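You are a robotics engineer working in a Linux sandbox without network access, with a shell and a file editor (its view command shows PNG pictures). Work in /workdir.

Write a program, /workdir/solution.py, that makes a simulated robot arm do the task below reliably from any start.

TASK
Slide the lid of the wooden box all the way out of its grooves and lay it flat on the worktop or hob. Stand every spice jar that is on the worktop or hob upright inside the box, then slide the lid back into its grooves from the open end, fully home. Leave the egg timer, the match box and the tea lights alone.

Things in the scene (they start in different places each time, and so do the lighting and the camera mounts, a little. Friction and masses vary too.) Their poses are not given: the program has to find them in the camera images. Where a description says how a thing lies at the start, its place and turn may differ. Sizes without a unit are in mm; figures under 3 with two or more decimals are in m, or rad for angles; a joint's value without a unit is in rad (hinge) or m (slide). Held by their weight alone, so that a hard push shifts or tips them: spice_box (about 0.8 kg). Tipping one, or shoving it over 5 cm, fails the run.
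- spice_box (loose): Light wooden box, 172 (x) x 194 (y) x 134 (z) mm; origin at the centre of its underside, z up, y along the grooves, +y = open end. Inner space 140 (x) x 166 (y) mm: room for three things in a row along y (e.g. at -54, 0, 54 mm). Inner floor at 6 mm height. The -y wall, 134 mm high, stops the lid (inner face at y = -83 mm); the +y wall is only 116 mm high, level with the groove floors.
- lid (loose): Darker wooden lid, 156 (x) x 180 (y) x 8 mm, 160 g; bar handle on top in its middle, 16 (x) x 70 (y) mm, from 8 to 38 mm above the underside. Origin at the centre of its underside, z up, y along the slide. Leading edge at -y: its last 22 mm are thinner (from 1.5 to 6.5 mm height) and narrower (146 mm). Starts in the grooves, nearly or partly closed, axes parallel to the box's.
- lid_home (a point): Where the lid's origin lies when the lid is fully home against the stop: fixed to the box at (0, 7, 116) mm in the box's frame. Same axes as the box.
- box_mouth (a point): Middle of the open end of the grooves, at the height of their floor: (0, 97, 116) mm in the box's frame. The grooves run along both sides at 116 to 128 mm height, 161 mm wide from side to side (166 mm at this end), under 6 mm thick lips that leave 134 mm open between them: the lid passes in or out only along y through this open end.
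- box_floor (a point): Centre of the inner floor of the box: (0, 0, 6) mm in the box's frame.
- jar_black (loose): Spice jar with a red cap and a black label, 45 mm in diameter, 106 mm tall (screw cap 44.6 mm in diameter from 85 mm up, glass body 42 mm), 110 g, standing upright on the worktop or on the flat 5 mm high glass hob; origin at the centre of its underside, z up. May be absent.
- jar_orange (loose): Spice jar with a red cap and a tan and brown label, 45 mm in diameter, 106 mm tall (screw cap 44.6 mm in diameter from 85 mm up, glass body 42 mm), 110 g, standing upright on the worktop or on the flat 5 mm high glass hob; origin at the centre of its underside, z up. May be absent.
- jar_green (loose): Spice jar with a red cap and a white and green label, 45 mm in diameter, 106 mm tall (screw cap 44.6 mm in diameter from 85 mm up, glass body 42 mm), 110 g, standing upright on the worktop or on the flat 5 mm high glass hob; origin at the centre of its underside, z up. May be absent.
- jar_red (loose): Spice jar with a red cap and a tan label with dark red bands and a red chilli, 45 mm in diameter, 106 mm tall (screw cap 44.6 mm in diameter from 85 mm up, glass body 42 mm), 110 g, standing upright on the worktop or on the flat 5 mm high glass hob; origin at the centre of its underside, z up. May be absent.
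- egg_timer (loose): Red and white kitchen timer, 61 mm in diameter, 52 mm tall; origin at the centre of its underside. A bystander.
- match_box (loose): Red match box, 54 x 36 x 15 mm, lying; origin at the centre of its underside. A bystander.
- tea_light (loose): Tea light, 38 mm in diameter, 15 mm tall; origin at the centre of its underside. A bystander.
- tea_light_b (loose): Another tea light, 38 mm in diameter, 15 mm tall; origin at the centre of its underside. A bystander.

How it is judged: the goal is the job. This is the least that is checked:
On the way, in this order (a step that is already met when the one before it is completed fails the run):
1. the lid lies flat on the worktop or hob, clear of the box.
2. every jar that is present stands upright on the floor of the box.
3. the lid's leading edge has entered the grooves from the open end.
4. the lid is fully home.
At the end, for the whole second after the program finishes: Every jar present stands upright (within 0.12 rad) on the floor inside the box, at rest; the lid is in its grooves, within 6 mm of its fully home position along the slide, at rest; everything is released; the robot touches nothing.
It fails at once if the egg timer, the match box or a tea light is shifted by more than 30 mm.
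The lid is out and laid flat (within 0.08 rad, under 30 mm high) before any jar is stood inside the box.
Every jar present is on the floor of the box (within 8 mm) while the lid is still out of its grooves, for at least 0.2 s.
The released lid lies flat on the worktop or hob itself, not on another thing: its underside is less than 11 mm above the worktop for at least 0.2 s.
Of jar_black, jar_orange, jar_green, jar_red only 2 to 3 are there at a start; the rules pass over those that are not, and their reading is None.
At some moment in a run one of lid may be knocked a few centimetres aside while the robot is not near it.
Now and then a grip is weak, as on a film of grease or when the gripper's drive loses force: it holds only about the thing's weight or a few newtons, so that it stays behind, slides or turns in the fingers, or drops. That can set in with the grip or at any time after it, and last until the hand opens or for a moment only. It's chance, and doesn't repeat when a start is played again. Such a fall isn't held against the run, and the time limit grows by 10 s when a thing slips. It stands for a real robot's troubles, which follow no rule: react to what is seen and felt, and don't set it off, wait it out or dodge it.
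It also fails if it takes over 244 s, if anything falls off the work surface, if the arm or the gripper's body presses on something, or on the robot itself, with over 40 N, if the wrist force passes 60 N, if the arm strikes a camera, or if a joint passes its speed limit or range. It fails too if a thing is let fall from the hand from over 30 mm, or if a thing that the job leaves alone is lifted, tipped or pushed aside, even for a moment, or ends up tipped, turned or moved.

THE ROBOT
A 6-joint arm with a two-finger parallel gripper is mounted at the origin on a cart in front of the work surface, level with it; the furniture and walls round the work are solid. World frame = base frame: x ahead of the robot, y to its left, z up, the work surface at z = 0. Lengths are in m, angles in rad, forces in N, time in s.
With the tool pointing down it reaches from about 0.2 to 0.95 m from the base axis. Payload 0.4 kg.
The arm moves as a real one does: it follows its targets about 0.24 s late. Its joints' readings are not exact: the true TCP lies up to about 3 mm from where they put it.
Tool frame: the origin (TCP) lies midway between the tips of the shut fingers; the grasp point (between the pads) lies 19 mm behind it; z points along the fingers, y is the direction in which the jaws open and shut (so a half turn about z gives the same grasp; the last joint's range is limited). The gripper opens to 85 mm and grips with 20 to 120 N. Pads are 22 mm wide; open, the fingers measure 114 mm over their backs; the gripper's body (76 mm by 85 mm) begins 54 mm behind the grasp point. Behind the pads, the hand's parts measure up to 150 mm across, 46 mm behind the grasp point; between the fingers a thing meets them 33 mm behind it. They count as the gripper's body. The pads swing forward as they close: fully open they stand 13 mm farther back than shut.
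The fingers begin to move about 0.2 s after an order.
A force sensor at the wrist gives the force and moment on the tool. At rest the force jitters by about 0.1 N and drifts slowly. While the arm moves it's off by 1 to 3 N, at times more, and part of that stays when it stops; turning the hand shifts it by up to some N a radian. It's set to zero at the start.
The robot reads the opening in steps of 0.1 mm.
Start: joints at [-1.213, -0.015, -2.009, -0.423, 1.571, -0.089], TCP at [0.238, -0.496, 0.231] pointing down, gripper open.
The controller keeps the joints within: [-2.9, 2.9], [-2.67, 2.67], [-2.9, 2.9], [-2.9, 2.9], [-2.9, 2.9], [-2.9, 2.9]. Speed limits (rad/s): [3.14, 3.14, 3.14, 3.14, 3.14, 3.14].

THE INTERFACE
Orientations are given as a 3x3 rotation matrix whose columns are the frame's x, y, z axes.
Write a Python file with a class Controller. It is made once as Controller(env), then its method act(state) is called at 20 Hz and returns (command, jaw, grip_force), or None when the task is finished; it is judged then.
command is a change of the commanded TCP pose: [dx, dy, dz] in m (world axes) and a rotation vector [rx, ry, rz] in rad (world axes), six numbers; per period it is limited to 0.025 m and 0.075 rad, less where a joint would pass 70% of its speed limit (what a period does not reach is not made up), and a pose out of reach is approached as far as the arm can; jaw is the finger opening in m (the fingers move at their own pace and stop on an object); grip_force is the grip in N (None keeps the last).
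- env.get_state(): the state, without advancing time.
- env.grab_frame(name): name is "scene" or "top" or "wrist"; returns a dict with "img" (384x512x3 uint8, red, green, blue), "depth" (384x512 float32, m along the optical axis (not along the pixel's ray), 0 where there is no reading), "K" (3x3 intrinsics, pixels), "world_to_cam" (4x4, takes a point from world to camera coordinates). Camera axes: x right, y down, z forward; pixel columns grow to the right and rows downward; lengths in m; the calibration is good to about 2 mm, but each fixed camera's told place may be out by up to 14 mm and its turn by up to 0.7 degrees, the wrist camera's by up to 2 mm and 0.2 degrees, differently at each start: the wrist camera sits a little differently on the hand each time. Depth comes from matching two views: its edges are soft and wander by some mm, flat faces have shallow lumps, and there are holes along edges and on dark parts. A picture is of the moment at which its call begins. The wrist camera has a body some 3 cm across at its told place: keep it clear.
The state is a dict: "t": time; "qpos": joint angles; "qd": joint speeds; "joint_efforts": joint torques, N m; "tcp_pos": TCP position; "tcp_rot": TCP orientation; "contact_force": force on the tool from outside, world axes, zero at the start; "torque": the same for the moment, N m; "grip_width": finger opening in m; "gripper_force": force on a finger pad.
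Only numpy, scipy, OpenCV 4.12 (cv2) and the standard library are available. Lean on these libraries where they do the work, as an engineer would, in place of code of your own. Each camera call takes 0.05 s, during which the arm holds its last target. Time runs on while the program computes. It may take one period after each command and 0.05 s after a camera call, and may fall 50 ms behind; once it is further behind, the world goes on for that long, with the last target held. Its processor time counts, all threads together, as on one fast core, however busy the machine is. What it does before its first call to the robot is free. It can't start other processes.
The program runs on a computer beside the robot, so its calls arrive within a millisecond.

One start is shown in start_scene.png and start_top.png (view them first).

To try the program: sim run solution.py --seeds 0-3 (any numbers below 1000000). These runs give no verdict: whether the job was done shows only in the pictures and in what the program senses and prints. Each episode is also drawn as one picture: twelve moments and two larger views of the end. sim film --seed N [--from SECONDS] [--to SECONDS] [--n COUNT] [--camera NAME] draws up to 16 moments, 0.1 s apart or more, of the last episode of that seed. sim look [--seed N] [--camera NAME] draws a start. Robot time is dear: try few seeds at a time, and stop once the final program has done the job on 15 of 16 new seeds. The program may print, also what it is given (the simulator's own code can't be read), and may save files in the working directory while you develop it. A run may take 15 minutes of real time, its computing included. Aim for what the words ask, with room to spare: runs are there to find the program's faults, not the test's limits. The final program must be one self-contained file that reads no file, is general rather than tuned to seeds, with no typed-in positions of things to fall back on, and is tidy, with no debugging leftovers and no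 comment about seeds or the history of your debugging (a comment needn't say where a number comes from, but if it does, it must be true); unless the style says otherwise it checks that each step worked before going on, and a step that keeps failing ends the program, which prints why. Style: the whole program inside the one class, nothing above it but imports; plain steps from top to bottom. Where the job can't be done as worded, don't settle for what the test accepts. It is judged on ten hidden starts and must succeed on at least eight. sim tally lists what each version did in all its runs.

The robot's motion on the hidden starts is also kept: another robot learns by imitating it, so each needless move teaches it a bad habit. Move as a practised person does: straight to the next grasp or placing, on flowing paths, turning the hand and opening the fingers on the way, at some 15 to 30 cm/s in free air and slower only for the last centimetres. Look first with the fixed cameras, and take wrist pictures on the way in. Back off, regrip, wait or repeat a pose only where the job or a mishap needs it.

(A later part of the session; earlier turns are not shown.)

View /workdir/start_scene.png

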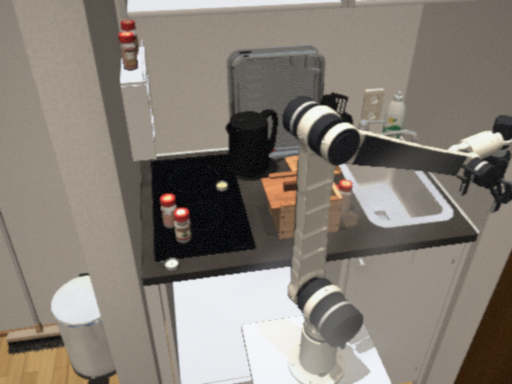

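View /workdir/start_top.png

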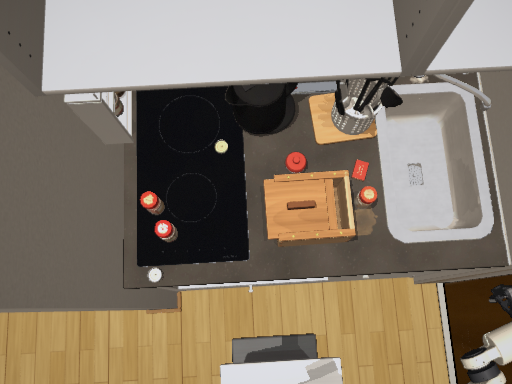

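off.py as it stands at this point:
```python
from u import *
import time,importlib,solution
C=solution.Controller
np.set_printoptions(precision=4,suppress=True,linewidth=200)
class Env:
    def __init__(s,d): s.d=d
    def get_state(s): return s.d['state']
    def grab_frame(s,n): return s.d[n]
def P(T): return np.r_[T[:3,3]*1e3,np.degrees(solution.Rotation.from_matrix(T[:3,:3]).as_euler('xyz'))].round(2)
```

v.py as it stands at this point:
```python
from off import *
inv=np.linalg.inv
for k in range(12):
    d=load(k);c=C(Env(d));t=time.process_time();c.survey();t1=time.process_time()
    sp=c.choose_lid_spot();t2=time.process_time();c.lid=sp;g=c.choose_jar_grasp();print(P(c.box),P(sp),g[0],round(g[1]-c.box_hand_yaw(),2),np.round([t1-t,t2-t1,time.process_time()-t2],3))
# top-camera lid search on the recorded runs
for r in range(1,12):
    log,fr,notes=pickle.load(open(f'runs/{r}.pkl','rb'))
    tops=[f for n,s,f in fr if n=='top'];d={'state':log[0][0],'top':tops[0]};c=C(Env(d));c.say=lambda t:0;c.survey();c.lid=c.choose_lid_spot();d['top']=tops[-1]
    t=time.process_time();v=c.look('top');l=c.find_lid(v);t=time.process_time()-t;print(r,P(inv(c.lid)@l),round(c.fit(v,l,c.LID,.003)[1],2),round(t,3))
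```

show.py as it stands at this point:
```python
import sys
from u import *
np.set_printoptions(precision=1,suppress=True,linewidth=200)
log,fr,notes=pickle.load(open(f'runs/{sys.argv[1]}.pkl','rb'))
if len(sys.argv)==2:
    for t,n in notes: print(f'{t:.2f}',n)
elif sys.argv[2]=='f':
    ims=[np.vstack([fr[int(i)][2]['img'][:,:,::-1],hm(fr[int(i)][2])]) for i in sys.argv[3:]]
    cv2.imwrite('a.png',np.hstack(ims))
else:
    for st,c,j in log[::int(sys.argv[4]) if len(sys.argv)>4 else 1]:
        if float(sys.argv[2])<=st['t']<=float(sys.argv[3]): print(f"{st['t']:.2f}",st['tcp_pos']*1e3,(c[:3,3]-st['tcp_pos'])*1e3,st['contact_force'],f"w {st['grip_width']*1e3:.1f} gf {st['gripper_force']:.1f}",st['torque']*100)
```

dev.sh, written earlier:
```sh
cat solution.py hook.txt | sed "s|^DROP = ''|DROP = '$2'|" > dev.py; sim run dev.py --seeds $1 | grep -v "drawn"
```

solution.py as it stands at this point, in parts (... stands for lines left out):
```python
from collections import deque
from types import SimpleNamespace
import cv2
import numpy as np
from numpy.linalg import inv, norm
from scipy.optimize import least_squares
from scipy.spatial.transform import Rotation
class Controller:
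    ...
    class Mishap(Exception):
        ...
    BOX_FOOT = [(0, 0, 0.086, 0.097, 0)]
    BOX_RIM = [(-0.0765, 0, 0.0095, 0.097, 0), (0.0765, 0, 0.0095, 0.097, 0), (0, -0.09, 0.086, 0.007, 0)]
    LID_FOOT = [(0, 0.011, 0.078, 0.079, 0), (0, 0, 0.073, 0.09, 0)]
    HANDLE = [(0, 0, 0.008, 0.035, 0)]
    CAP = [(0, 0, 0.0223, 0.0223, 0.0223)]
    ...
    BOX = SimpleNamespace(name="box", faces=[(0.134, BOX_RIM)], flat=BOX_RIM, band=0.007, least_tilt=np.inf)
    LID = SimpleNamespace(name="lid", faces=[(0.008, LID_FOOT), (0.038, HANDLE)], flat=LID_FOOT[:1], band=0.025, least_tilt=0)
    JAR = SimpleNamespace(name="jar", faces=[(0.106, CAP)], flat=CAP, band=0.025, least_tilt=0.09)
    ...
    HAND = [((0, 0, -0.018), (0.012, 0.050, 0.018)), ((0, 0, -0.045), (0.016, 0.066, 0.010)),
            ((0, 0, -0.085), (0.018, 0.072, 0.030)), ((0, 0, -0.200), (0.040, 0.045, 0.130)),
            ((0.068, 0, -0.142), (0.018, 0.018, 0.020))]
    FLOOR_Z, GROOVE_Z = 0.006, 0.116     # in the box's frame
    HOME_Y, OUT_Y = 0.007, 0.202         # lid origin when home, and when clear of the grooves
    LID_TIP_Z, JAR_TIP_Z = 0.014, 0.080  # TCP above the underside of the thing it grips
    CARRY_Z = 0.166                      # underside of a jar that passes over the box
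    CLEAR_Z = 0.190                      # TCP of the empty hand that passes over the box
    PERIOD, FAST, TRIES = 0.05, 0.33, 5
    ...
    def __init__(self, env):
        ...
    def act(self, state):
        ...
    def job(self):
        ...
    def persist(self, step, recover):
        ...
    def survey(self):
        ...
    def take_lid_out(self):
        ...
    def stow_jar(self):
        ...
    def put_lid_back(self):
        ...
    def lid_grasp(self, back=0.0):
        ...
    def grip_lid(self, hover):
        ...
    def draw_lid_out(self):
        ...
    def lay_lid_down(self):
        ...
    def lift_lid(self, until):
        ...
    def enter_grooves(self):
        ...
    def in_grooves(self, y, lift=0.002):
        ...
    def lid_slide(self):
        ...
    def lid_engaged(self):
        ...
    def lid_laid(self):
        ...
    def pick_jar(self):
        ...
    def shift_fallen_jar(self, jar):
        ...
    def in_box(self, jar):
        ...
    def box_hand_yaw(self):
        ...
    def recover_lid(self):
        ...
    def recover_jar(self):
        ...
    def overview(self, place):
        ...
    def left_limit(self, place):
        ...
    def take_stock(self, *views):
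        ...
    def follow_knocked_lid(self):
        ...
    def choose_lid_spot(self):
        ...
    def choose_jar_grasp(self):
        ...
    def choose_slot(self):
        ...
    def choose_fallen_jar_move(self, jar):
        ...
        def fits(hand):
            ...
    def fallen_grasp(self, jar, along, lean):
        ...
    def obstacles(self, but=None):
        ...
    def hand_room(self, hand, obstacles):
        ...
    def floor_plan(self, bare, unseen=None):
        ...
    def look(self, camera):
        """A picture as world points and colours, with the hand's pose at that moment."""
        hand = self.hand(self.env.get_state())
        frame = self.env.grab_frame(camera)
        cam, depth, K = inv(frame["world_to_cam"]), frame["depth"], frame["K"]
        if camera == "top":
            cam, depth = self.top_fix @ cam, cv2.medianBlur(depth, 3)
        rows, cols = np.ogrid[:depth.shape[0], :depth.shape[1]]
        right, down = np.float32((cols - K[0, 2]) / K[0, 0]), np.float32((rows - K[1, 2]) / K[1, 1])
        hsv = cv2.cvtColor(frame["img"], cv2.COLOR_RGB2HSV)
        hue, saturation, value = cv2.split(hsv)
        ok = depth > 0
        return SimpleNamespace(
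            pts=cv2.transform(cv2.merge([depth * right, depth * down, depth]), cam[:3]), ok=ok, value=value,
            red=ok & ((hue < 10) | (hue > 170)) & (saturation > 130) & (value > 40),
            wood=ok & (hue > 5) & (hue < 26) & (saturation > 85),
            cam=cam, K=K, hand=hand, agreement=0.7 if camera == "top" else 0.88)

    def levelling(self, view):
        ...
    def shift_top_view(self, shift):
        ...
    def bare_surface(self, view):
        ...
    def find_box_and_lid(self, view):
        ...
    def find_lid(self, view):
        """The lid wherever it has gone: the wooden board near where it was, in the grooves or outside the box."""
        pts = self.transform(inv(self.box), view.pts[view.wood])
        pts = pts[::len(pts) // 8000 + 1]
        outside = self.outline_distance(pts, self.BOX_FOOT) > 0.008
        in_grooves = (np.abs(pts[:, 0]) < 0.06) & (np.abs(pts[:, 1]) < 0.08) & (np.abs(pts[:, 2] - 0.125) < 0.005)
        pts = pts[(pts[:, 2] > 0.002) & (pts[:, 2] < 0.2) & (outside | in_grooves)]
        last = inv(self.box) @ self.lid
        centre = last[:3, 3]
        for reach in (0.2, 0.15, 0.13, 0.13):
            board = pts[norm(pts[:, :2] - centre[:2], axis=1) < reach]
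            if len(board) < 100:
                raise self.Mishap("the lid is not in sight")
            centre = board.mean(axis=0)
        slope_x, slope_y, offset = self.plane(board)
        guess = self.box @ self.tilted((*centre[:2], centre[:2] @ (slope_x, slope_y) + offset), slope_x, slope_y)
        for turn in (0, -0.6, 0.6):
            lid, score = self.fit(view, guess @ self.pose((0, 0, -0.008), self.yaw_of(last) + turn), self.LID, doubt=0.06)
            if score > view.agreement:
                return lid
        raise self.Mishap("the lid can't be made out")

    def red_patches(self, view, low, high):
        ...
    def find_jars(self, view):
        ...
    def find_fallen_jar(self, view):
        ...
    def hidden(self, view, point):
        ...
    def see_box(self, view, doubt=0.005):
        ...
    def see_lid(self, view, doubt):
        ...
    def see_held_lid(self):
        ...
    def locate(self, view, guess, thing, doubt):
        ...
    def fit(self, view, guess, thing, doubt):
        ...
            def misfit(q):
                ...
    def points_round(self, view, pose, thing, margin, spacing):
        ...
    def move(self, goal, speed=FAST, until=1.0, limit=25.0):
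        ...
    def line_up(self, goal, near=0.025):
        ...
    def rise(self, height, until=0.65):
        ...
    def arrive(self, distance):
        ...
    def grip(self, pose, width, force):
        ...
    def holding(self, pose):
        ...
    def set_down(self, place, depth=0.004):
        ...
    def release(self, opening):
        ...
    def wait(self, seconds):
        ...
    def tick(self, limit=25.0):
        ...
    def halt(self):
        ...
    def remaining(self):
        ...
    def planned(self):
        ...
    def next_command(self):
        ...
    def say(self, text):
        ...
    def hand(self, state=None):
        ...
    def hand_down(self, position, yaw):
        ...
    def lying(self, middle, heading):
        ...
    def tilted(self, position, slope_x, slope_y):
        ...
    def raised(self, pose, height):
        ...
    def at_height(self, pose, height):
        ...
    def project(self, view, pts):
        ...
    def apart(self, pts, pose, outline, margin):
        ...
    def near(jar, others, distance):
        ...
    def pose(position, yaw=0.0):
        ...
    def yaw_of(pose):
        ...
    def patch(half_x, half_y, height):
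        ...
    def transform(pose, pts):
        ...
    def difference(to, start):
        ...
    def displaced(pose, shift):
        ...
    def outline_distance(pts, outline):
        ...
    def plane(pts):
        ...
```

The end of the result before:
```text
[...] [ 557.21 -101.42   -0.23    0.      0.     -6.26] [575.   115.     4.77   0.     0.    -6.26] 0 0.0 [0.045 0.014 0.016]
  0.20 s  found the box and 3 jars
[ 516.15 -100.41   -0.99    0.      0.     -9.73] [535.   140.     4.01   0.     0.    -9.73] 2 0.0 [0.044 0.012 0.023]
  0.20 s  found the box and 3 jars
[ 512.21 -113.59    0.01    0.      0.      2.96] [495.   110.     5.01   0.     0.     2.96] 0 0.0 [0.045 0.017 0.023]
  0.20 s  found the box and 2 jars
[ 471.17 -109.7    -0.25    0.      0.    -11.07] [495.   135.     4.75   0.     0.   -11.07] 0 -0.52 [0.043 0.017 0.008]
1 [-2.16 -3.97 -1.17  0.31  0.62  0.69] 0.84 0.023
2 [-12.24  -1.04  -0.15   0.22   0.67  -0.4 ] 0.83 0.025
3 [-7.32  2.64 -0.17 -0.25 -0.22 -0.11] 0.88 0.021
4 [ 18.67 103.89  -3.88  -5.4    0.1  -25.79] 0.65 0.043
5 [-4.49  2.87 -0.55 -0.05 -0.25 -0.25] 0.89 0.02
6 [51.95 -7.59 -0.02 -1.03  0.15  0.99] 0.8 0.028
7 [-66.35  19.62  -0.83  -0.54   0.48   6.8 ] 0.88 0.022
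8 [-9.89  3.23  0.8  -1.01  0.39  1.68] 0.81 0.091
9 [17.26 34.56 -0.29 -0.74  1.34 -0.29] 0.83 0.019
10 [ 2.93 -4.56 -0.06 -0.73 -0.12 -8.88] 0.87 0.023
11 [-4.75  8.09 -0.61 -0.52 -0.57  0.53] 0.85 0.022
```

```bash
cd /workdir; cat > w.py <<'E'
from off import *
ims=[]
for r in (4,10,6):
    log,fr,notes=pickle.load(open(f'runs/{r}.pkl','rb'))
    tops=[f for n,s,f in fr if n=='top'];d={'state':log[0][0],'top':tops[0]};c=C(Env(d));c.survey();d['top']=tops[-1];v=c.look('top')
    im=d['top']['img'][:,:,::-1].copy();m=im.copy();m[v.wood]=(0,255,0);ims.append(np.vstack([im,m]))
    print(np.percentile(v.value[v.wood&(abs(v.pts[...,2])<.015)],[1,10,25,50,75]))
cv2.imwrite('a.png',np.hstack(ims))
E
python3 w.py
```

View /workdir/a.png

```text
  0.00 s  found the box and 2 jars
[ 34.  40.  47. 144. 221.]
  0.00 s  found the box and 3 jars
[ 68. 115. 166. 207. 215.]
  0.00 s  found the box and 2 jars
[ 70. 119. 155. 211. 217.]
```

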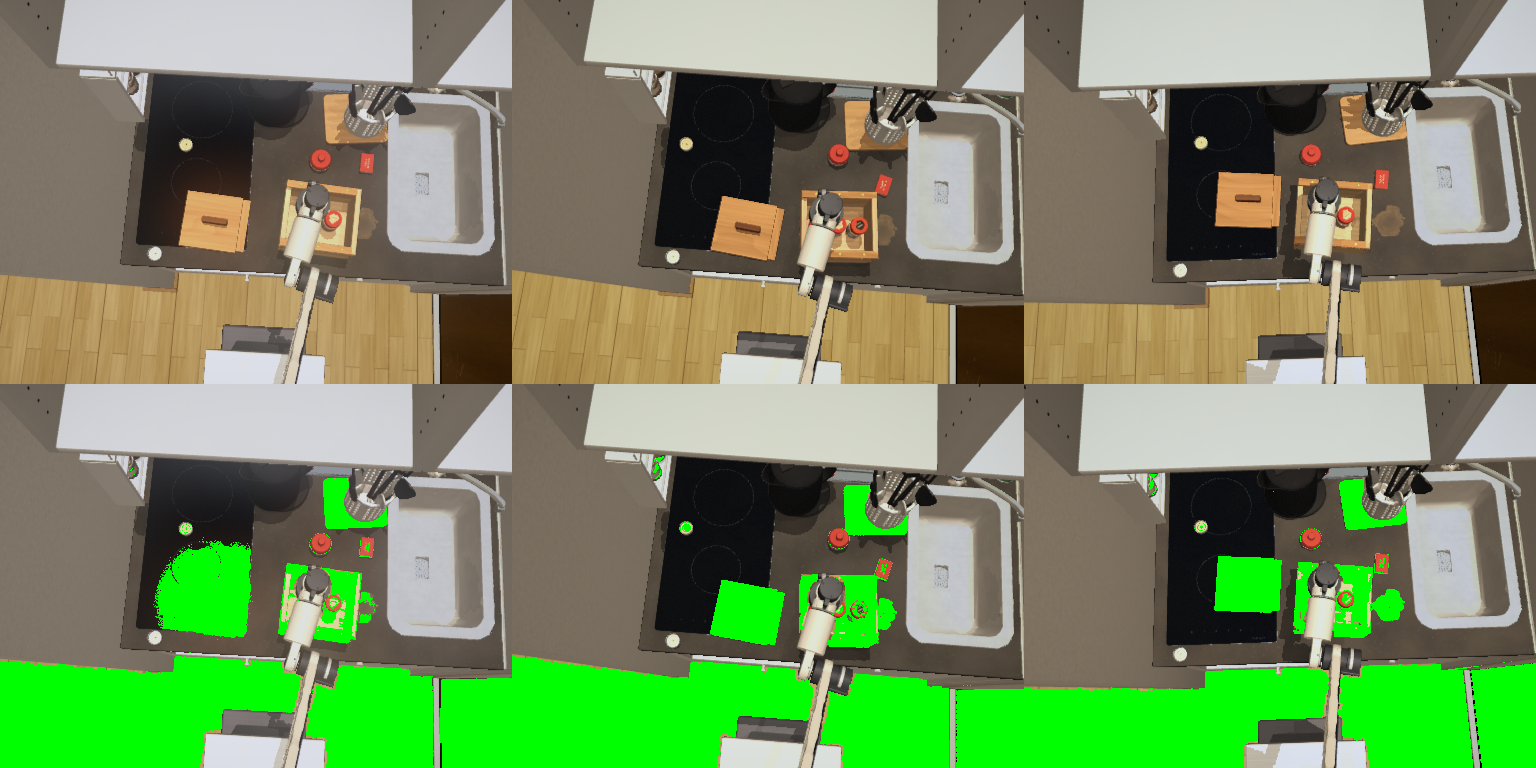

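```bash
cd /workdir; sed -i 's/view.pts\[view.wood\])/view.pts[view.wood \& (view.value > 80)])/; s/agreement=0.7 if/agreement=0.75 if/' solution.py; python3 v.py | tail -11 | head -5; bash dev.sh 20-22 "w>.03 and p[2]>.2 and p[1]<.22"
```

```text
1 [-2.19 -3.99 -1.15  0.28  0.61  0.72] 0.83 0.02
2 [-12.26  -1.04  -0.15   0.24   0.68  -0.46] 0.83 0.026
3 [-7.32  2.56 -0.12 -0.19 -0.09 -0.08] 0.87 0.023
4 [-8.34 39.09  0.11 -0.61 -0.43  0.31] 0.87 0.027
5 [-4.47  2.81 -0.51 -0.09 -0.26 -0.19] 0.89 0.026
seed 20: ran (1.4 s)
  peaks (forces smoothed over 0.04 s; joint_speed as a share of its limit): {'wrist_N': 0.02, 'joint_speed': 0.0}
  printed:
    Traceback (most recent call last):
    ValueError: not enough values to unpack (expected 2, got 0)
    
    During handling of the above exception, another exception occurred:
    
    Traceback (most recent call last):
      File "/workdir/dev.py", line 929, in act
        r=_C.act(s,st)
      File "/workdir/dev.py", line 65, in act
        next(self.steps)
        ~~~~^^^^^^^^^^^^
      File "/workdir/dev.py", line 74, in job
        self.survey()
        ~~~~~~~~~~~^^
      File "/workdir/dev.py", line 98, in survey
        self.box, self.lid = self.find_box_and_lid(self.top)
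                             ~~~~~~~~~~~~~~~~~~~~~^^^^^^^^^^
      File "/workdir/dev.py", line 550, in find_box_and_lid
        lid, _ = self.fit(view, middle @ self.pose((0, max(sides) / 2 - 0.09, self.GROOVE_Z)), self.LID, doubt=0.01)
                 ~~~~~~~~^^^^^^^^^^^^^^^^^^^^^^^^^^^^^^^^^^^^^^^^^^^^^^^^^^^^^^^^^^^^^^^^^^^^^^^^^^^^^^^^^^^^^^^^^^^
      File "/workdir/dev.py", line 922, in fit
        s.notes.append((s.state['t'],f'  fit#{len(s.env.frames)-1} {n} {P(r[0])} moved {P(inv(guess)@r[0])} {r[1]:.2f}'+(f' inbox {P(inv(s.box)@r[0])}' if hasattr(s,"box") and n!="box" else '')))
                                                                                                                                     ~~~^^^^^^^
    numpy.linalg.LinAlgError: 0-dimensional array given. Array must be at least two-dimensional
    saved 12
seed 21: ran (1.4 s)
  peaks (forces smoothed over 0.04 s; joint_speed as a share of its limit): {'wrist_N': 0.02, 'joint_speed': 0.0}
  printed:
    Traceback (most recent call last):
    ValueError: not enough values to unpack (expected 2, got 0)
    
    During handling of the above exception, another exception occurred:
    
    Traceback (most recent call last):
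      File "/workdir/dev.py", line 929, in act
        r=_C.act(s,st)
      File "/workdir/dev.py", line 65, in act
        next(self.steps)
        ~~~~^^^^^^^^^^^^
      File "/workdir/dev.py", line 74, in job
        self.survey()
        ~~~~~~~~~~~^^
      File "/workdir/dev.py", line 98, in survey
        self.box, self.lid = self.find_box_and_lid(self.top)
                             ~~~~~~~~~~~~~~~~~~~~~^^^^^^^^^^
      File "/workdir/dev.py", line 550, in find_box_and_lid
        lid, _ = self.fit(view, middle @ self.pose((0, max(sides) / 2 - 0.09, self.GROOVE_Z)), self.LID, doubt=0.01)
                 ~~~~~~~~^^^^^^^^^^^^^^^^^^^^^^^^^^^^^^^^^^^^^^^^^^^^^^^^^^^^^^^^^^^^^^^^^^^^^^^^^^^^^^^^^^^^^^^^^^^
      File "/workdir/dev.py", line 922, in fit
        s.notes.append((s.state['t'],f'  fit#{len(s.env.frames)-1} {n} {P(r[0])} moved {P(inv(guess)@r[0])} {r[1]:.2f}'+(f' inbox {P(inv(s.box)@r[0])}' if hasattr(s,"box") and n!="box" else '')))
                                                                                                                                     ~~~^^^^^^^
    numpy.linalg.LinAlgError: 0-dimensional array given. Array must be at least two-dimensional
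    saved 13
seed 22: ran (1.4 s)
  peaks (forces smoothed over 0.04 s; joint_speed as a share of its limit): {'wrist_N': 0.02, 'joint_speed': 0.0}
  printed:
    Traceback (most recent call last):
    ValueError: not enough values to unpack (expected 2, got 0)
    
    During handling of the above exception, another exception occurred:
    
    Traceback (most recent call last):
      File "/workdir/dev.py", line 929, in act
        r=_C.act(s,st)
      File "/workdir/dev.py", line 65, in act
        next(self.steps)
        ~~~~^^^^^^^^^^^^
      File "/workdir/dev.py", line 74, in job
        self.survey()
        ~~~~~~~~~~~^^
      File "/workdir/dev.py", line 98, in survey
        self.box, self.lid = self.find_box_and_lid(self.top)
                             ~~~~~~~~~~~~~~~~~~~~~^^^^^^^^^^
      File "/workdir/dev.py", line 550, in find_box_and_lid
        lid, _ = self.fit(view, middle @ self.pose((0, max(sides) / 2 - 0.09, self.GROOVE_Z)), self.LID, doubt=0.01)
                 ~~~~~~~~^^^^^^^^^^^^^^^^^^^^^^^^^^^^^^^^^^^^^^^^^^^^^^^^^^^^^^^^^^^^^^^^^^^^^^^^^^^^^^^^^^^^^^^^^^^
      File "/workdir/dev.py", line 922, in fit
        s.notes.append((s.state['t'],f'  fit#{len(s.env.frames)-1} {n} {P(r[0])} moved {P(inv(guess)@r[0])} {r[1]:.2f}'+(f' inbox {P(inv(s.box)@r[0])}' if hasattr(s,"box") and n!="box" else '')))
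                                                                                                                                     ~~~^^^^^^^
    numpy.linalg.LinAlgError: 0-dimensional array given. Array must be at least two-dimensional
    saved 14
3 run
```

```bash
cd /workdir; sed -i 's/hasattr(s,"box")/s.box is not None/' hook.txt; bash dev.sh 20-22 "w>.03 and p[2]>.2 and p[1]<.22"
```

```text
seed 20: ran (18.4 s)
  peaks (forces smoothed over 0.04 s; joint_speed as a share of its limit): {'wrist_N': 7.66, 'joint_speed': 0.3}
  printed:
      0.00 s  found the box and 2 jars
      7.85 s  lid laid down
     11.40 s  [FORCED DROP]
     11.70 s  [weak True gf 0.0 w 48.9]
     12.05 s  stow_jar: it slipped out of the fingers
     12.05 s  [weak False gf 0.0 w 34.3]
           16.65   fit#17 jar [408.3, -236.8, 2.5, 0.0, 0.0, -0.0] moved [-2.5, 12.8, 0.5, 0.0, 0.0, -0.0] 0.91 inbox [-141.4, -148.9, 3.6, 0.0, 0.0, 0.9]
           17.0   fit#19 jar [414.7, -238.7, 3.2, 0.0, 0.0, -0.0] moved [3.5, 12.0, 1.2, 0.0, 0.0, -0.0] 0.93 inbox [-134.9, -150.7, 4.4, 0.0, 0.0, 0.9]
     17.00 s  giving up: a jar is lost, or lies where it can't be stood up
    saved 16
seed 21: ran (14.8 s)
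  peaks (forces smoothed over 0.04 s; joint_speed as a share of its limit): {'wrist_N': 11.33, 'joint_speed': 0.32}
  printed:
      0.00 s  found the box and 3 jars
      7.95 s  lid laid down
     11.80 s  [FORCED DROP]
     12.10 s  [weak True gf 0.0 w 48.9]
     12.45 s  stow_jar: it slipped out of the fingers
     12.45 s  [weak False gf 0.0 w 34.3]
           13.35   fit#9 jar [474.5, -236.0, 2.5, 0.0, 0.0, 0.0] moved [0.1, 0.1, 0.5, 0.0, 0.0, 0.0] 0.71 inbox [-54.0, -158.6, 3.8, 0.0, 0.0, 9.0]
     13.35 s  a jar has fallen over
     13.35 s  fallen [0.603 0.026 0.021] axis [0.98 0.18 0.  ]
     13.35 s  giving up: no room to stand the fallen jar up
    saved 15
seed 22: ran (70.58 s, 0.43 s of it while the program computed)
  peaks (forces smoothed over 0.04 s; joint_speed as a share of its limit): {'wrist_N': 12.63, 'joint_speed': 0.39}
  printed:
      0.00 s  found the box and 2 jars
      7.65 s  lid laid down
     11.40 s  [FORCED DROP]
     11.70 s  [weak True gf 0.0 w 49.0]
     12.05 s  stow_jar: it slipped out of the fingers
     12.05 s  [weak False gf 0.0 w 34.3]
           12.95   fit#9 jar [472.3, -263.1, 0.5, 0.0, 0.0, 0.0] moved [0.2, -2.1, -1.5, 0.0, 0.0, 0.0] 0.78 inbox [-29.2, -154.9, 2.8, 0.0, 0.0, -1.8]
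     12.95 s  a jar has fallen over
     12.95 s  fallen [0.568 0.023 0.021] axis [ 0.85 -0.52  0.  ]
     12.95 s  grasp [ 0.648 -0.025  0.008] z [ 0.  0. -1.] place [0.67  0.113 0.024] axis [ 0. -1.  0.] final z [ 0.  0. -1.]
     23.00 s  a jar has fallen over
     23.00 s  fallen [0.668 0.108 0.026] axis [ 0.03 -1.    0.  ]
     23.00 s  grasp [0.669 0.055 0.013] z [ 0.  0. -1.] place [0.67  0.113 0.024] axis [ 0. -1.  0.] final z [ 0.  0. -1.]
     32.58 s  a jar has fallen over
     32.58 s  fallen [0.669 0.113 0.027] axis [ 0. -1.  0.]
     32.58 s  grasp [0.67  0.03  0.018] z [-0.    0.71 -0.71] place [0.69  0.02  0.003] axis [0. 0. 1.] final z [ 0.   -0.71 -0.71]
     49.58 s  jar stowed
     56.33 s  jar stowed
     59.28 s  [weak True gf 34.5 w 15.4]
           59.4833   fit#27 lid [476.9, 125.0, 3.0, -0.2, 0.4, 1.8] moved [0.0, -0.1, -10.2, -0.1, -0.5, -0.1] 0.98 inbox [-13.9, 233.5, 4.8, -0.2, 0.4, 0.2]
     59.68 s  put_lid_back: it slipped out of the fingers
     59.68 s  [weak False gf 0.0 w 2.3]
     69.18 s  lid home, seen -2.1 mm from the stop
     69.18 s  done
    saved 17
3 run
```

```bash
cd /workdir; python3 show.py 16 f 7 8 9 10; mv a.png b.png; python3 show.py 15 f 7 8 9
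```

View /workdir/b.png

View /workdir/a.png

```bash
cd /workdir; sim film --seed 22 --from 12 --to 45 --n 16 --camera top
```

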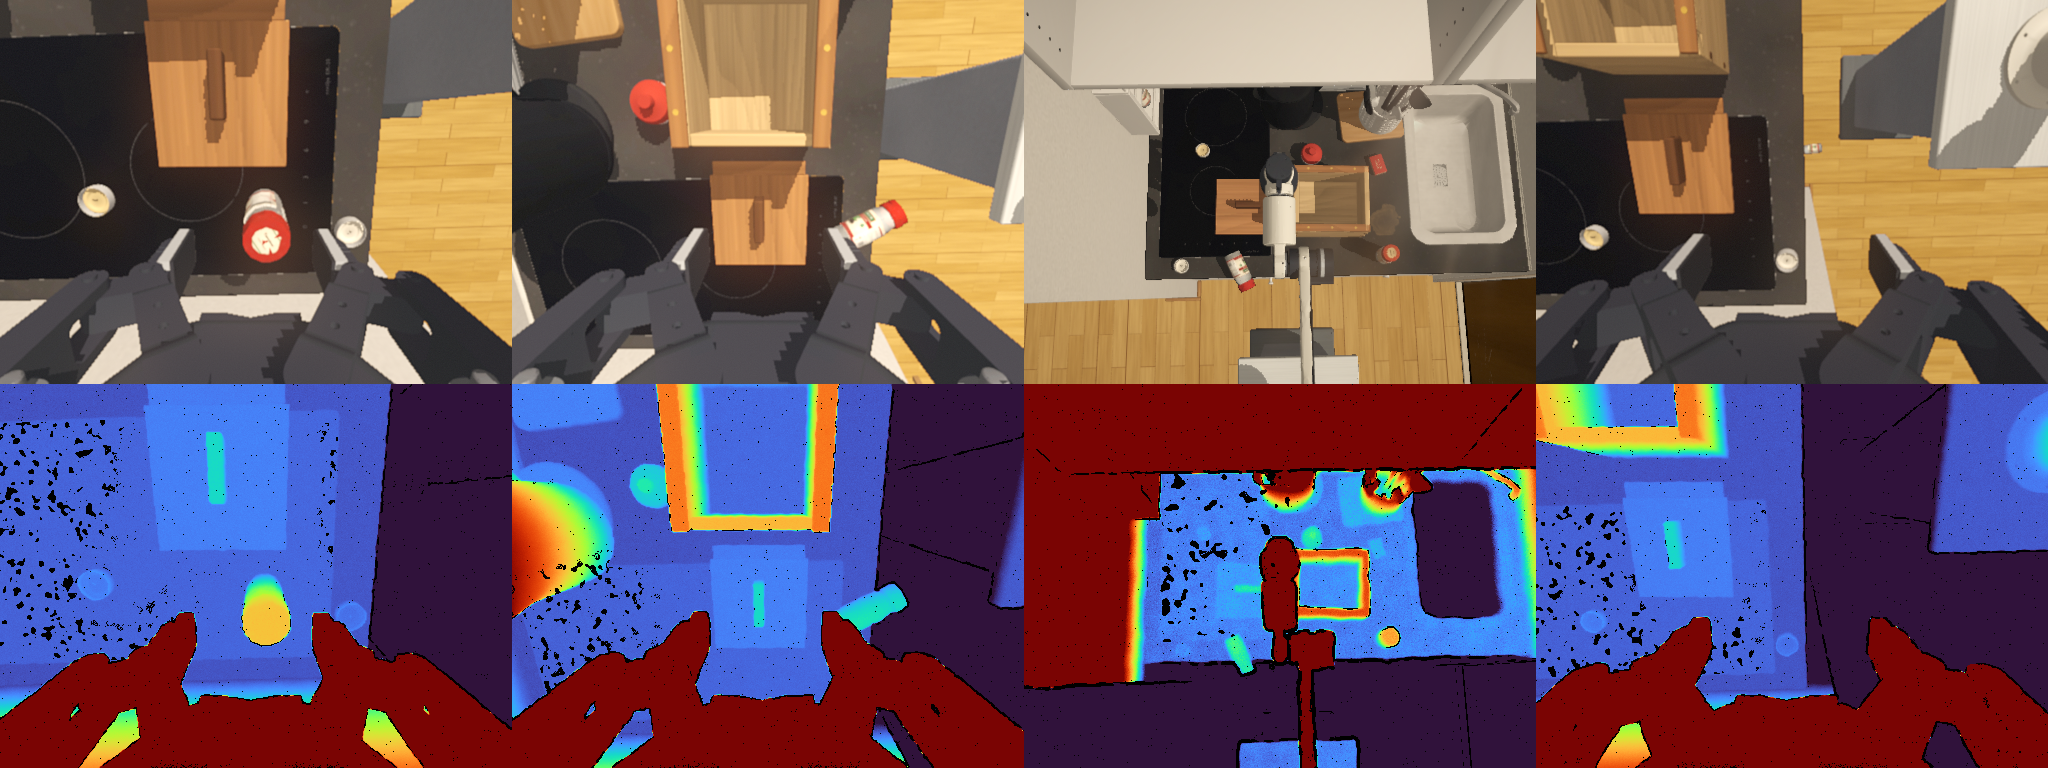

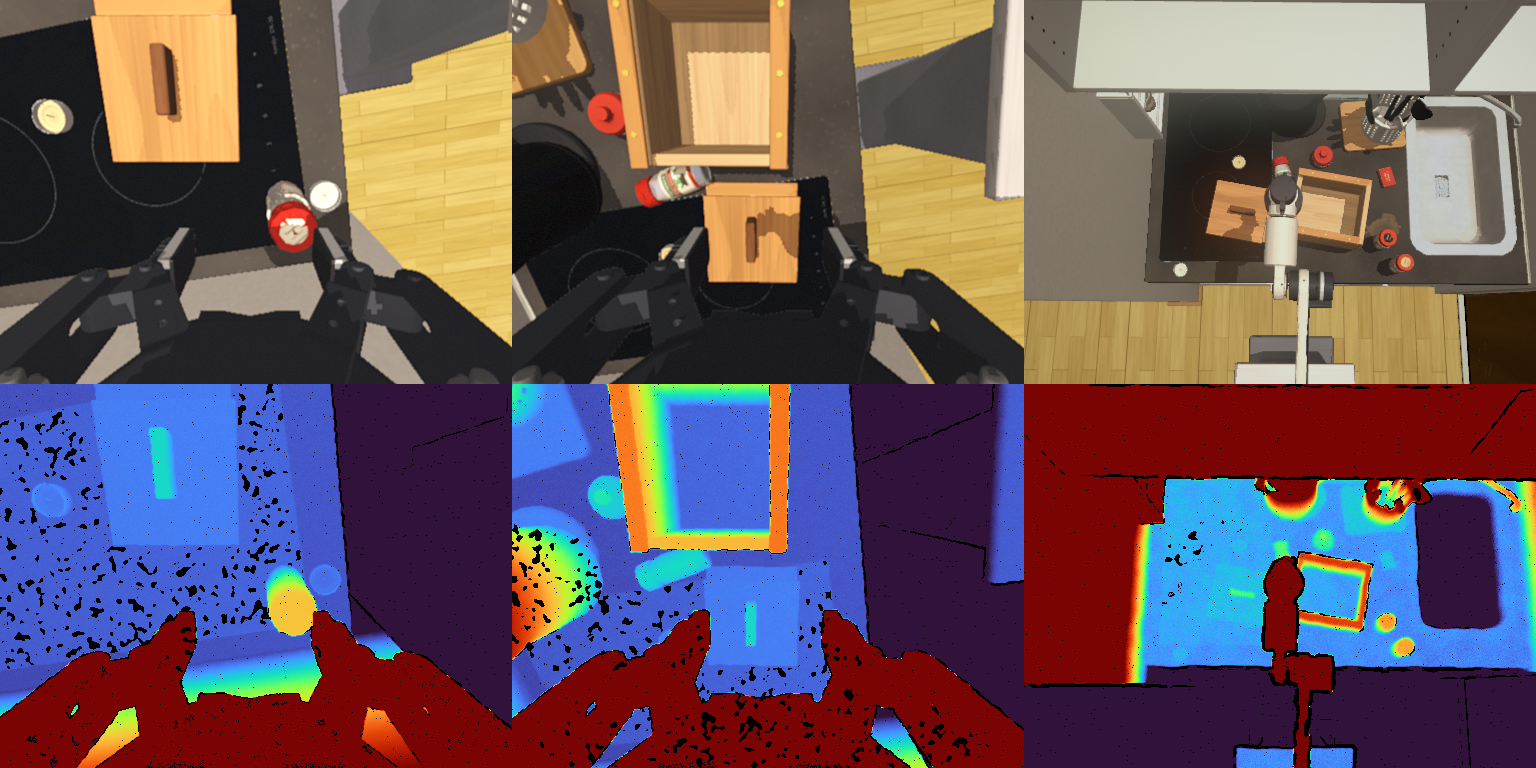

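```text
picture: /workdir/pics/part_0_22.png
```

View /workdir/pics/part_0_22.png

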